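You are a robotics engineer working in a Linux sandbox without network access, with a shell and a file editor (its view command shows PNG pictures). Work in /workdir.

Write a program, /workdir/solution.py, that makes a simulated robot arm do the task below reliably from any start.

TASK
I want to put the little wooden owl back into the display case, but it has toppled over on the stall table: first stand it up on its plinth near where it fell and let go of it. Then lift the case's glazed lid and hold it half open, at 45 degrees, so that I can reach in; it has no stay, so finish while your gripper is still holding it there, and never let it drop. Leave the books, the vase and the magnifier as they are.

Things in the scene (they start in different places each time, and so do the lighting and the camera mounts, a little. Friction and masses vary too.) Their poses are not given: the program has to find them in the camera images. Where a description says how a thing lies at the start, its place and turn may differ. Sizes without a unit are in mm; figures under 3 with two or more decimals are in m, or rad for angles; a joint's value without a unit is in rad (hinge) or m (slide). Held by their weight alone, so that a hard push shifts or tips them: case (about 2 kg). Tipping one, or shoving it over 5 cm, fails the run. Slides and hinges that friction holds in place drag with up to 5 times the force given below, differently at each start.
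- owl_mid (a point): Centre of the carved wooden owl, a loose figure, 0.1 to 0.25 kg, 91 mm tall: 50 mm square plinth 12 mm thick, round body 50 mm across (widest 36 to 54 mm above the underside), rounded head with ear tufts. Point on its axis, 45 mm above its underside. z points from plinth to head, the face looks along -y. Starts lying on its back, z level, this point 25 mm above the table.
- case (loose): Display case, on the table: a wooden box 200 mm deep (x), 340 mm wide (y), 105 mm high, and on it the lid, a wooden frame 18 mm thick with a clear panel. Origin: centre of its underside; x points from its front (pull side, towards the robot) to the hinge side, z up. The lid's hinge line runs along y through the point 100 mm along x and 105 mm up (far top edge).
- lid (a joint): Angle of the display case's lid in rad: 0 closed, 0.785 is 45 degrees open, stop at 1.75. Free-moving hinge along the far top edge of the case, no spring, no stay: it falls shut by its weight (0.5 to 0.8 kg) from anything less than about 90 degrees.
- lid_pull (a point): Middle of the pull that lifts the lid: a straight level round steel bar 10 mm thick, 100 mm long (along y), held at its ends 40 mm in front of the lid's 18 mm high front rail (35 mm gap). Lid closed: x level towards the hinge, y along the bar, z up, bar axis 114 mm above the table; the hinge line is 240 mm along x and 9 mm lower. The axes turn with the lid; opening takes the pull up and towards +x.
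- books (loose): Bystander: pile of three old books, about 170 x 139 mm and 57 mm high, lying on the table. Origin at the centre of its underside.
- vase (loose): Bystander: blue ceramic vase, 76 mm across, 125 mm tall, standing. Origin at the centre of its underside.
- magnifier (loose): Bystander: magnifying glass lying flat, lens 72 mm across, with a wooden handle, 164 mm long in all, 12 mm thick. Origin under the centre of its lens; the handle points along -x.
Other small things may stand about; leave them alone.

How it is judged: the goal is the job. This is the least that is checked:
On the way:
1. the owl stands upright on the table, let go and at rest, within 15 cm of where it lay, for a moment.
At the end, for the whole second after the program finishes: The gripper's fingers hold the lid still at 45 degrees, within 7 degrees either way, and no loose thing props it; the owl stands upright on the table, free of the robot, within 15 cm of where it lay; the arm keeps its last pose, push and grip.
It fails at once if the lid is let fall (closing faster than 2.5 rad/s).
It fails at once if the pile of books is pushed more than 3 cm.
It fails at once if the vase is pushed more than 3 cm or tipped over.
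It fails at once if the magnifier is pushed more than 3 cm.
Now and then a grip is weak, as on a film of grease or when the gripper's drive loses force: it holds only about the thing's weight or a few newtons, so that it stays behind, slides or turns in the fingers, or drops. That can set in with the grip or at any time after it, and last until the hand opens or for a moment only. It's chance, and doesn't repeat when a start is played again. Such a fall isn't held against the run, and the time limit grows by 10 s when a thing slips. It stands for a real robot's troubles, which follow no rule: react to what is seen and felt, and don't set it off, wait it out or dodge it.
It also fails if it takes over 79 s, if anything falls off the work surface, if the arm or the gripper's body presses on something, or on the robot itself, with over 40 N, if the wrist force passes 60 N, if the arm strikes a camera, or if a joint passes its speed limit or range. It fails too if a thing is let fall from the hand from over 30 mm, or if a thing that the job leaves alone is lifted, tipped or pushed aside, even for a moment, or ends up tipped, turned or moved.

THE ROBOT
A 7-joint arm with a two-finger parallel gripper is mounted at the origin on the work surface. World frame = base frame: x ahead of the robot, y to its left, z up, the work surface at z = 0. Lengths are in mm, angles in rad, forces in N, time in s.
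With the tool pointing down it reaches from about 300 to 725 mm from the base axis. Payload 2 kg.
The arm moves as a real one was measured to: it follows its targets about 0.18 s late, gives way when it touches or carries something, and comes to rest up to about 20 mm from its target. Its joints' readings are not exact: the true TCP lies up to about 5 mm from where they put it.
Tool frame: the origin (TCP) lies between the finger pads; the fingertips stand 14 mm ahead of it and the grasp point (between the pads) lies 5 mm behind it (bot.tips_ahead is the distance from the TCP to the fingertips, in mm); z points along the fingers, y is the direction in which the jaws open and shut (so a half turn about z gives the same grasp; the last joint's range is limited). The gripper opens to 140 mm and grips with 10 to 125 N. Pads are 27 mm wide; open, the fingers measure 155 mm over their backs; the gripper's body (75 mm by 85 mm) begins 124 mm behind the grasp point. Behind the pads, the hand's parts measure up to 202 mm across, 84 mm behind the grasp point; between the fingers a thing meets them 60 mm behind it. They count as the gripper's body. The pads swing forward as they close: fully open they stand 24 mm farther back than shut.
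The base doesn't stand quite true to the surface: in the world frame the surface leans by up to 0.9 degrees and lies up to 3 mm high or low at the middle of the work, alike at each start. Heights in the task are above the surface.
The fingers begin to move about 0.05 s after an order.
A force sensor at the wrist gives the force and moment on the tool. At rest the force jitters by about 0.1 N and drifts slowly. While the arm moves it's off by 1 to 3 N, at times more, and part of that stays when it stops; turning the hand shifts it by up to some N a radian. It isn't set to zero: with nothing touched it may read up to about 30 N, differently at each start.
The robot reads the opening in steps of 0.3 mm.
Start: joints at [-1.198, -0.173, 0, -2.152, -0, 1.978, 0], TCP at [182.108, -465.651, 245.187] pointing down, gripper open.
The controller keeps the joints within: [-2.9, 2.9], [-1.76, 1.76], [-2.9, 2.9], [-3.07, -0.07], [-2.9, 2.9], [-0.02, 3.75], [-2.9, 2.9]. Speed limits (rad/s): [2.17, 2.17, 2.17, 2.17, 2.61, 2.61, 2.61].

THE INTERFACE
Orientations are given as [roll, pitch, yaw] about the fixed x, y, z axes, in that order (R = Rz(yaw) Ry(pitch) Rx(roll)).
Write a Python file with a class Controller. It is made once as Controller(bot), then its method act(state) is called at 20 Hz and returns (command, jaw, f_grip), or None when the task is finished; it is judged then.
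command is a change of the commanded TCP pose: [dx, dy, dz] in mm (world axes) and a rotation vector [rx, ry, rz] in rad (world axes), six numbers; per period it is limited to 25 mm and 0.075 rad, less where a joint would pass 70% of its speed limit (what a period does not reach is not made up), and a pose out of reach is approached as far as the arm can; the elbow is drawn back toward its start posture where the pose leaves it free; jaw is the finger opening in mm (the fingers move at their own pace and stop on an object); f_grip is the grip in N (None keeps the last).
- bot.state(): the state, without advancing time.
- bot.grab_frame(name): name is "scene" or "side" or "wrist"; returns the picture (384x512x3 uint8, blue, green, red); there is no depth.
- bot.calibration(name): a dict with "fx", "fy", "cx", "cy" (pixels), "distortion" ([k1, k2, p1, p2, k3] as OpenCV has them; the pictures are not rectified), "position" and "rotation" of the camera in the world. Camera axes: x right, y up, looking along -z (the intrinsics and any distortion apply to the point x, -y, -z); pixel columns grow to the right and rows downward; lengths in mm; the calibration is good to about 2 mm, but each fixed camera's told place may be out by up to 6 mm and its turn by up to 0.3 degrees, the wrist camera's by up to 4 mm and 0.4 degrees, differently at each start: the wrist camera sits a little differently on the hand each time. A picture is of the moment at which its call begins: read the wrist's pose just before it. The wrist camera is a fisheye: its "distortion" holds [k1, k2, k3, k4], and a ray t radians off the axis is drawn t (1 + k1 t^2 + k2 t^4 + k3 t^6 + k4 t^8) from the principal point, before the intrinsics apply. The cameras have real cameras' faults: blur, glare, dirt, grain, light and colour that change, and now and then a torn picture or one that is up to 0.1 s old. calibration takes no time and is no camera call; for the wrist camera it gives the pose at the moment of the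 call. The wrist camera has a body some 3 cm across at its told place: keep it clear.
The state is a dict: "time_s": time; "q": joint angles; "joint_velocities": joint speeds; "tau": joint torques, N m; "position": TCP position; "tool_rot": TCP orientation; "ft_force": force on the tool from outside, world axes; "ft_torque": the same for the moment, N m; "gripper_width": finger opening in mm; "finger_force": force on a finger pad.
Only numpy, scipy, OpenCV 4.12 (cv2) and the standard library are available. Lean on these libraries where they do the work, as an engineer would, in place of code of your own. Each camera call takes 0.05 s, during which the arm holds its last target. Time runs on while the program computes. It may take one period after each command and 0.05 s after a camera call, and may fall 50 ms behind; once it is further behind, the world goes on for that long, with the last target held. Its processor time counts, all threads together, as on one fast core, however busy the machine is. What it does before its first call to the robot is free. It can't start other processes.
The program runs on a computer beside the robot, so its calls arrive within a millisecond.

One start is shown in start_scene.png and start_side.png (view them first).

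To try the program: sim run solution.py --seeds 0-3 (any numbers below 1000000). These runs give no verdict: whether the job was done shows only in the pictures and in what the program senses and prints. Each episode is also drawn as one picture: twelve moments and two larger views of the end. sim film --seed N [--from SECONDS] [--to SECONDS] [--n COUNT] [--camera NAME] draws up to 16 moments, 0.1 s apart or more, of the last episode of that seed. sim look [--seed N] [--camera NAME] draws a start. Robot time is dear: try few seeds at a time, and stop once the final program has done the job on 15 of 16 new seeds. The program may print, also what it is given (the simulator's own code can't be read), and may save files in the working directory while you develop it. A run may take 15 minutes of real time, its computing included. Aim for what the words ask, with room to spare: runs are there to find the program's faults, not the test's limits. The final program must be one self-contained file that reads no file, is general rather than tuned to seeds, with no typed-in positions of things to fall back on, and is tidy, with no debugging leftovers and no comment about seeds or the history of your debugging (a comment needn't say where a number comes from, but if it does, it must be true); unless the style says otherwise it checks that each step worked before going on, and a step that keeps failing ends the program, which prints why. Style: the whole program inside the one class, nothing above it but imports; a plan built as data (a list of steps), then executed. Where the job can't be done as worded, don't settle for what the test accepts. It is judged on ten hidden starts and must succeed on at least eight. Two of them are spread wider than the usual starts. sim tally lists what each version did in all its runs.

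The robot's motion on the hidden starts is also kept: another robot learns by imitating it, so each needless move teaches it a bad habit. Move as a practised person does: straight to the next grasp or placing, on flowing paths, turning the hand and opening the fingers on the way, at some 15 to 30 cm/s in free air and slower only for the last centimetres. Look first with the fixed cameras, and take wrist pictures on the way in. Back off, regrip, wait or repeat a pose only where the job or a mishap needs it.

View /workdir/start_scene.png

View /workdir/start_side.png

```bash
cd /workdir; ls -la; sim --help; sim run --help; sim look --help; sim film --help; nproc; python3 -c "import scipy,cv2,numpy;print(scipy.__version__,cv2.__version__,numpy.__version__)"; pip list 2>/dev/null
```

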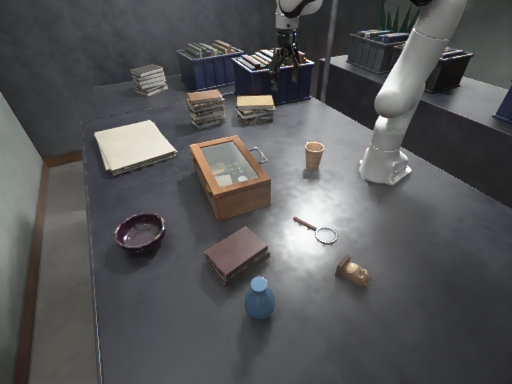

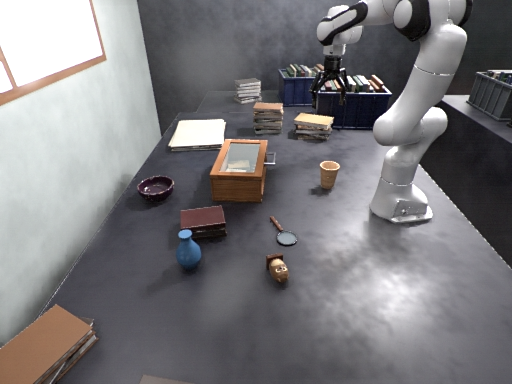

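```text
total 472
drwxr-xr-x  3 agent agent   4096 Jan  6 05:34 .
drwxr-xr-x 23 root  root    4096 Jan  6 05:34 ..
drwxr-xr-x  2 agent agent   4096 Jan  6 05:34 pics
-rw-r--r--  1 agent agent 211633 Jan  1  1970 start_scene.png
-rw-r--r--  1 agent agent 255508 Jan  1  1970 start_side.png
usage: sim [-h] {run,look,film,tally} ...

positional arguments:
  {run,look,film,tally}

options:
  -h, --help            show this help message and exit
usage: sim run [-h] [--seeds SEEDS] [--film] program

positional arguments:
  program

options:
  -h, --help     show this help message and exit
  --seeds SEEDS
  --film
usage: sim look [-h] [--seed SEED] [--camera CAMERA]

options:
  -h, --help       show this help message and exit
  --seed SEED
  --camera CAMERA
usage: sim film [-h] [--seed SEED] [--from START] [--to STOP] [--n N]
                [--camera CAMERA]

options:
  -h, --help       show this help message and exit
  --seed SEED
  --from START
  --to STOP
  --n N
  --camera CAMERA
4
1.16.1 4.12.0 2.3.5
```

```bash
cd /workdir; mkdir -p data; cat > probe.py <<'E'
import numpy as np, cv2, pickle, time, os
class Controller:
    def __init__(s,bot):
        s.bot=bot
        d={'state':bot.state()}
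        for n in ('scene','side','wrist'):
            d[n]=(bot.calibration(n),bot.grab_frame(n))
        k=len(os.listdir('data'))
        pickle.dump(d,open(f'data/s{k}.pkl','wb'))
        if k==0:
            print(d['state']); print([d[n][0] for n in ('scene','side','wrist')]); print(bot.tips_ahead, dir(bot))
    def act(s,st): return None
E
sim run probe.py --seeds 0; ls data pics
```

```text
seed 0: ran (1.45 s)
  peaks (forces smoothed over 0.04 s; joint_speed as a share of its limit): {'wrist_N': 0.06, 'joint_speed': 0.0}
  printed:
    {'time_s': 0.0, 'q': array([-1.19800971e+00, -1.67355447e-01,  1.82646297e-05, -2.15080511e+00,
           -5.29686966e-08,  1.97836758e+00,  1.82471854e-05]), 'joint_velocities': array([-3.56600335e-03, -1.51802934e-03, -2.92007842e-03,  7.54651064e-05,
            1.92652485e-03,  5.94664287e-03,  7.65278471e-04]), 'tau': array([  0.36874818, -26.49760583,   0.27653993,  24.29957682,
             0.65962906,   2.66346674,  -0.05238369]), 'position': array([ 182.05929211, -465.51458526,  242.59374185]), 'tool_rot': array([ 3.14158947,  0.00508207, -1.19800994]), 'ft_force': array([  4.52393151,   8.76794739, -14.69096499]), 'ft_torque': array([ 0.27702524, -0.01243537,  0.07646548]), 'finger_force': 0.0, 'gripper_width': 140.012}
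    [{'fx': 277.776, 'fy': 277.776, 'cx': 269.6546666666666, 'cy': 194.47066666666666, 'distortion': array([0., 0., 0., 0., 0.]), 'position': array([865.58009184, 613.26936088, 700.514111  ]), 'rotation': array([ 0.83759527, -0.01554287,  2.60494653])}, {'fx': 314.064, 'fy': 313.624, 'cx': 254.132, 'cy': 191.652, 'distortion': array([-0.05533,  0.06123, -0.00026,  0.00124, -0.02078]), 'position': array([499.3564766 , 986.50070152, 691.58214624]), 'rotation': array([ 1.015132  , -0.03044347, -3.09888609])}, {'fx': 198.5376, 'fy': 198.5568, 'cx': 255.18, 'cy': 198.5688, 'distortion': array([-2.252e-02,  2.300e-03, -1.790e-03, -1.000e-05]), 'position': array([ 150.13459669, -407.1970472 ,  453.32422635]), 'rotation': array([-2.03454975e-01,  1.05583878e-05,  3.71901370e-01])}]
    14.0 ['MotionError', '__class__', '__delattr__', '__dict__', '__dir__', '__doc__', '__eq__', '__format__', '__ge__', '__getattribute__', '__getstate__', '__gt__', '__hash__', '__init__', '__init_subclass__', '__le__', '__lt__', '__module__', '__ne__', '__new__', '__reduce__', '__reduce_ex__', '__repr__', '__setattr__', '__sizeof__', '__str__', '__subclasshook__', '__weakref__', 'calibration', 'grab_frame', 'state', 'tips_ahead']
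1 run
data:
s0.pkl

pics:
```

```bash
cd /workdir; sim run probe.py --seeds 1-11 | grep -v peaks; ls data pics; python3 -c "
import pickle,cv2,numpy as np
for n in ('scene','side','wrist'):
    im=[pickle.load(open(f'data/s{k}.pkl','rb'))[n][1] for k in range(12)]
    cv2.imwrite(f'/tmp/{n}.png',np.vstack([np.hstack(im[i*4:i*4+4]) for i in range(3)]))
for k in range(12):
    d=pickle.load(open(f'data/s{k}.pkl','rb'))
    print([ (d[n][0]['position'].round(),d[n][0]['rotation'].round(2)) for n in ('scene','side')])
"
```

View /tmp/scene.png

View /tmp/side.png

View /tmp/wrist.png

```text
seed 1: ran (1.45 s)
seed 2: ran (1.45 s)
seed 3: ran (1.45 s)
seed 4: ran (1.45 s)
seed 5: ran (1.45 s)
seed 6: ran (1.45 s)
seed 7: ran (1.45 s)
seed 8: ran (1.45 s)
seed 9: ran (1.45 s)
seed 10: ran (1.45 s)
seed 11: ran (1.45 s)
11 run
data:
s0.pkl
s1.pkl
s10.pkl
s11.pkl
s2.pkl
s3.pkl
s4.pkl
s5.pkl
s6.pkl
s7.pkl
s8.pkl
s9.pkl

pics:
[(array([866., 613., 701.]), array([ 0.84, -0.02,  2.6 ])), (array([499., 987., 692.]), array([ 1.02, -0.03, -3.1 ]))]
[(array([885., 619., 686.]), array([0.86, 0.01, 2.59])), (array([ 496., 1005.,  728.]), array([ 1.  , -0.02, -3.09]))]
[(array([884., 604., 687.]), array([ 0.85, -0.  ,  2.59])), (array([ 479., 1010.,  692.]), array([ 1.04, -0.02, -3.1 ]))]
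[(array([882., 629., 687.]), array([ 0.87, -0.  ,  2.56])), (array([515., 974., 720.]), array([ 1.  , -0.02,  3.14]))]
[(array([868., 592., 662.]), array([ 0.85, -0.01,  2.58])), (array([ 499., 1001.,  706.]), array([ 1.01,  0.01, -3.13]))]
[(array([872., 601., 686.]), array([ 0.85, -0.03,  2.64])), (array([482., 998., 712.]), array([ 1.02,  0.01, -3.12]))]
[(array([867., 607., 693.]), array([ 0.84, -0.01,  2.59])), (array([500., 987., 705.]), array([ 1.03, -0.03, -3.12]))]
[(array([859., 596., 662.]), array([0.86, 0.01, 2.6 ])), (array([481., 982., 712.]), array([ 0.98,  0.01, -3.12]))]
[(array([898., 612., 661.]), array([0.91, 0.01, 2.55])), (array([514., 988., 730.]), array([ 1.  , -0.01, -3.13]))]
[(array([873., 620., 673.]), array([ 0.87, -0.01,  2.62])), (array([ 513., 1003.,  714.]), array([ 1.  , -0.04, -3.1 ]))]
[(array([860., 630., 686.]), array([ 0.86, -0.01,  2.61])), (array([507., 985., 734.]), array([ 0.98, -0.01, -3.14]))]
[(array([869., 618., 685.]), array([ 0.83, -0.01,  2.63])), (array([ 517., 1006.,  730.]), array([ 1.  , -0.04, -3.11]))]
```

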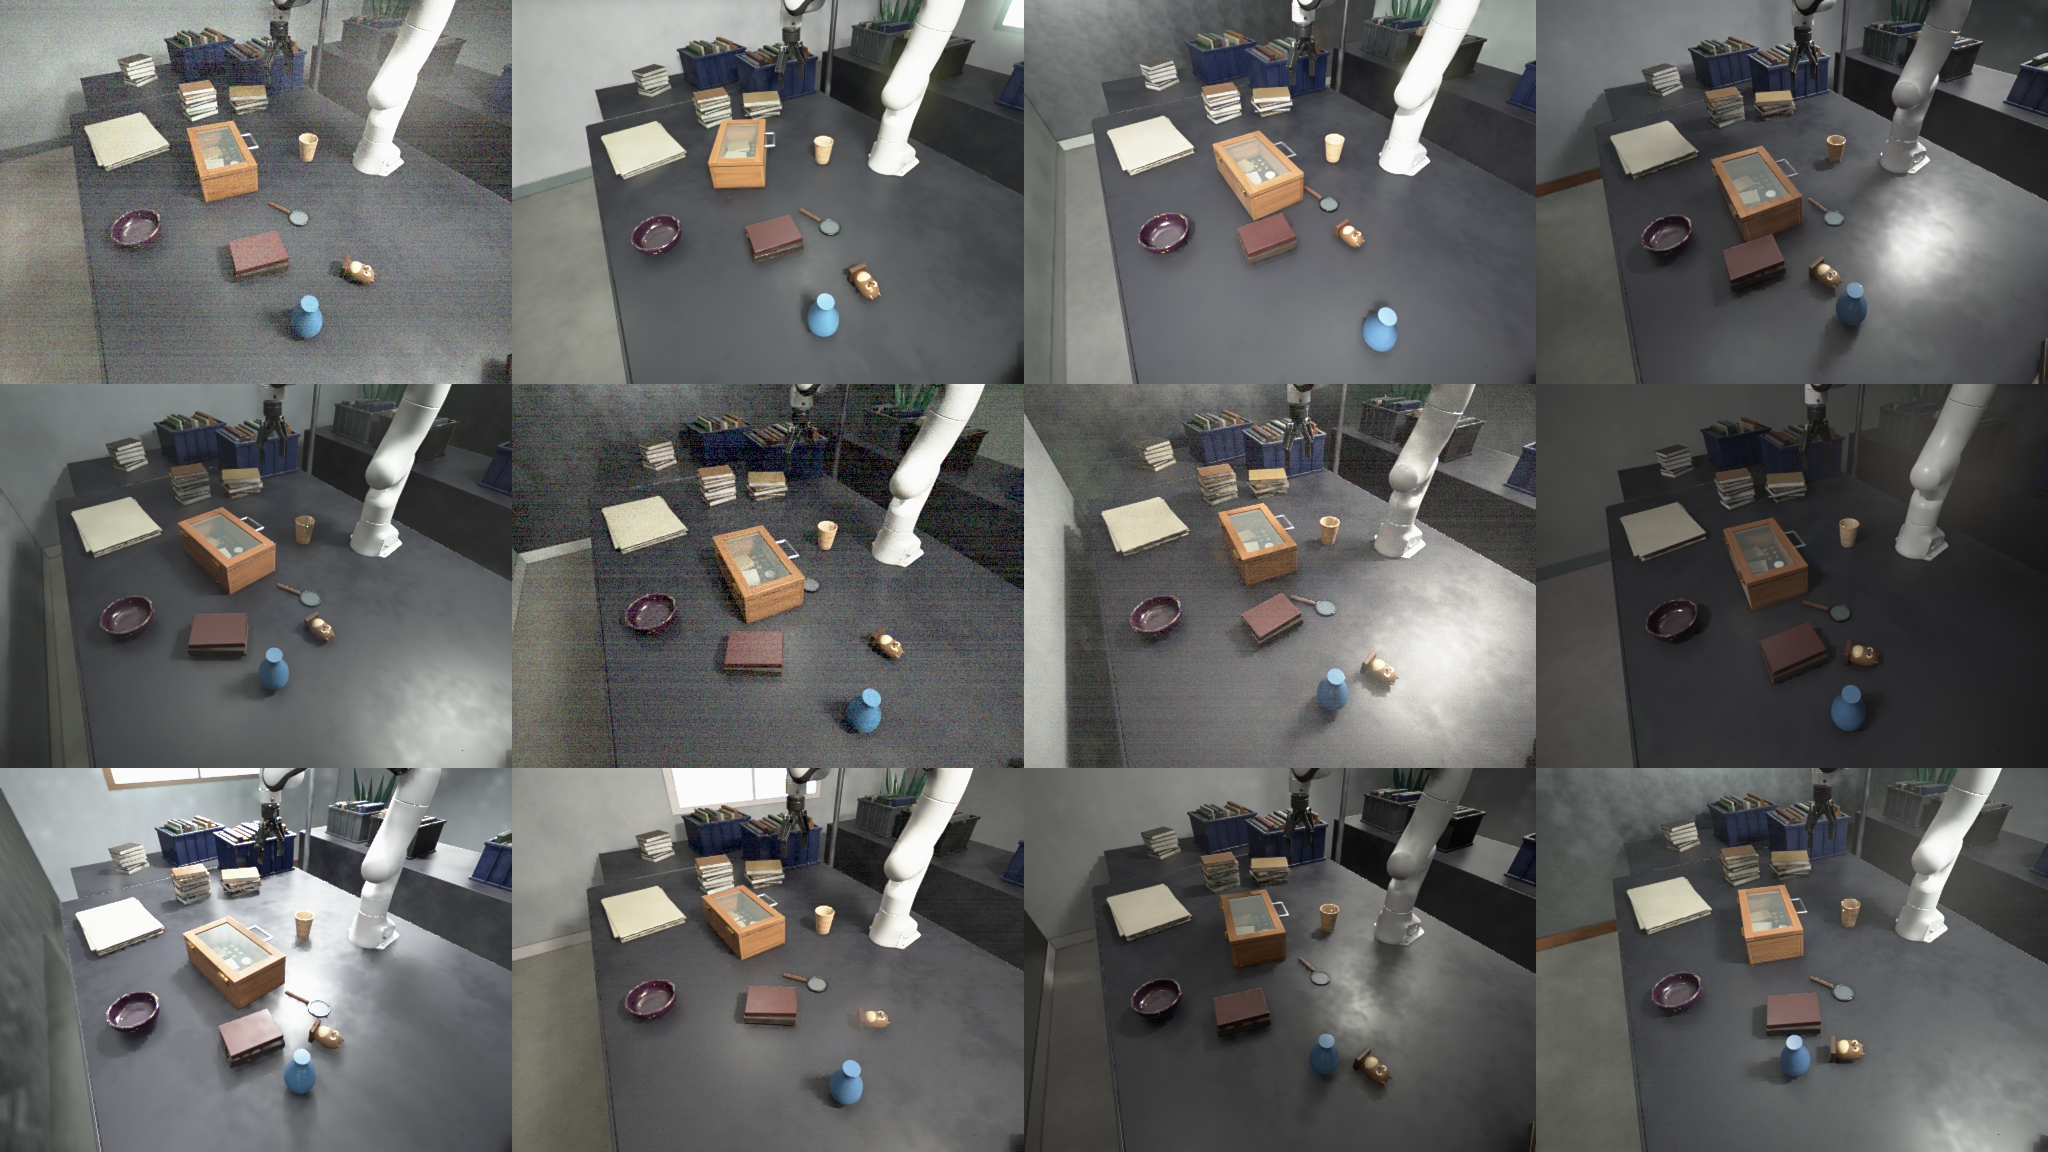

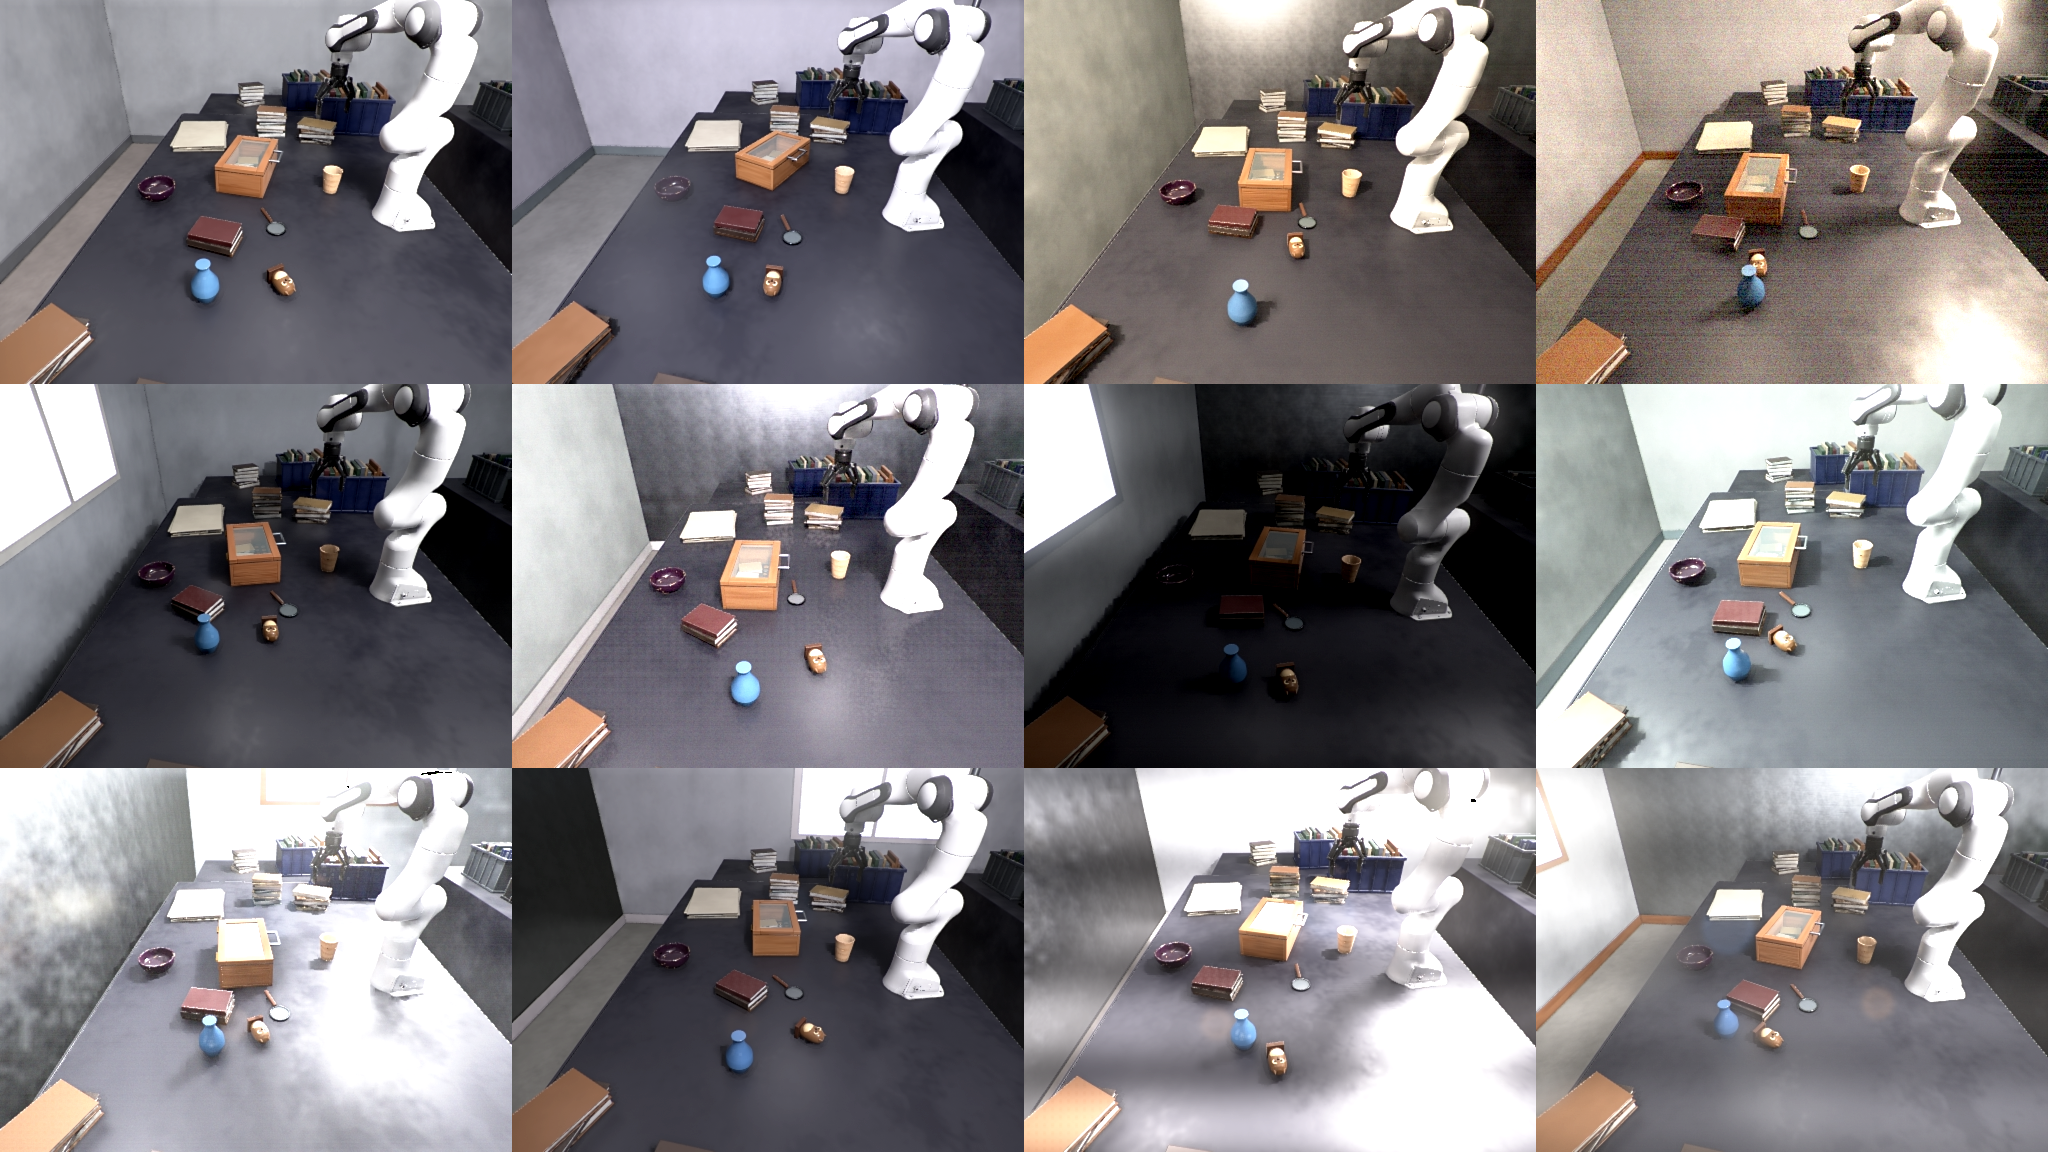

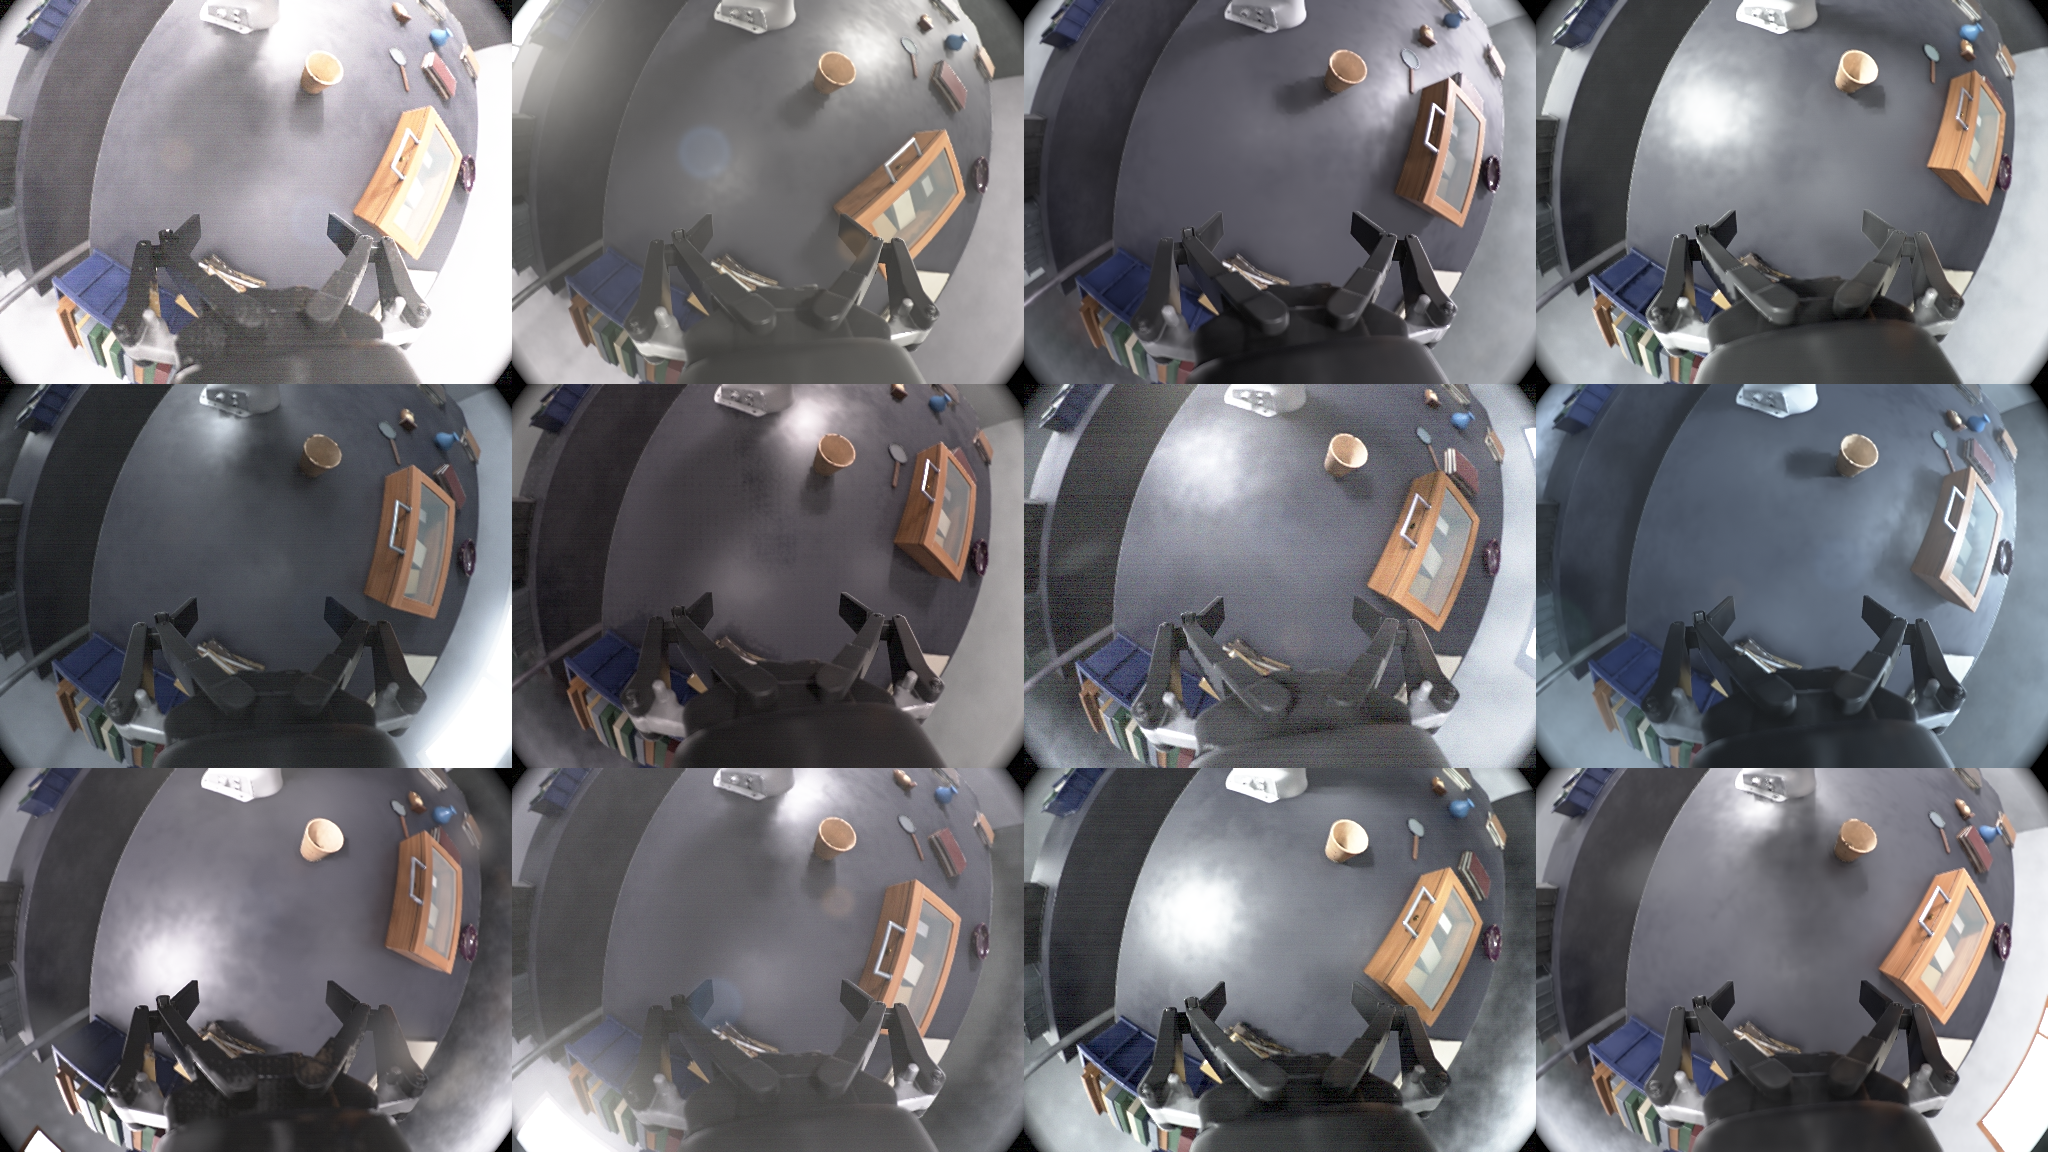

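```bash
cd /workdir; cat > util.py <<'E'
import numpy as np, cv2, pickle
from scipy.spatial.transform import Rotation as Ro
def load(k): return pickle.load(open(f'/workdir/data/s{k}.pkl','rb'))
def proj(c,P):
    R=Ro.from_euler('xyz',c['rotation']).as_matrix()
    p=(np.asarray(P,float)-c['position'])@R*[1,-1,-1]
    d=c['distortion']
    if len(d)==4:
        r=np.hypot(p[...,0],p[...,1])+1e-9;t=np.arctan2(r,p[...,2]);t2=t*t
        s=t*(1+t2*(d[0]+t2*(d[1]+t2*(d[2]+t2*d[3]))))/r
        x,y=p[...,0]*s,p[...,1]*s
    else:
        a,b=p[...,0]/p[...,2],p[...,1]/p[...,2];r2=a*a+b*b
        s=1+r2*(d[0]+r2*(d[1]+r2*d[4]))
        x=a*s+2*d[2]*a*b+d[3]*(r2+2*a*a);y=b*s+d[2]*(r2+2*b*b)+2*d[3]*a*b
    return np.stack([c['fx']*x+c['cx'],c['fy']*y+c['cy']],-1)
def top(c,im,z,x0=100,x1=950,y0=-550,y1=650,s=2.):
    X,Y=np.meshgrid(np.arange(x0,x1,s),np.arange(y1,y0,-s))
    u=proj(c,np.stack([X,Y,X*0+z],-1)).astype(np.float32)
    return cv2.remap(im,u[...,0],u[...,1],cv2.INTER_LINEAR)
E
python3 -c "
from util import *
im=[]
for k in range(12):
    t=top(*load(k)['scene'],25)
    for x in range(100,950,100): cv2.line(t,((x-100)//2,0),((x-100)//2,600),(0,120,0),1)
    for y in range(-500,650,100): cv2.line(t,(0,(650-y)//2),(500,(650-y)//2),(0,120,0) if y else (0,255,255),1)
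    im.append(t)
cv2.imwrite('/tmp/a.png',np.vstack([np.hstack(im[i*4:i*4+4]) for i in range(3)]))
d=load(0);st=d['state'];c=d['wrist'][0]
for k in range(4):
  d=load(k);st=d['state'];c=d['wrist'][0]
  R=Ro.from_euler('xyz',st['tool_rot']);print(R.inv().apply(c['position']-st['position']),(R.inv()*Ro.from_euler('xyz',c['rotation'])).as_matrix().round(3))
"
```

View /tmp/a.png

```text
[ -67.00950781    8.49271537 -210.3926286 ] [[ 0.001 -0.978 -0.207]
 [-1.    -0.001 -0.   ]
 [ 0.     0.207 -0.978]]
[ -67.01995863    8.48577368 -210.39443352] [[ 0.001 -0.978 -0.207]
 [-1.    -0.001 -0.   ]
 [-0.     0.207 -0.978]]
[ -67.01404644    8.48758326 -210.39490839] [[ 0.001 -0.978 -0.207]
 [-1.    -0.001 -0.   ]
 [ 0.     0.207 -0.978]]
[ -67.01439165    8.49199714 -210.39060666] [[ 0.001 -0.978 -0.207]
 [-1.    -0.001 -0.   ]
 [ 0.     0.207 -0.978]]
```

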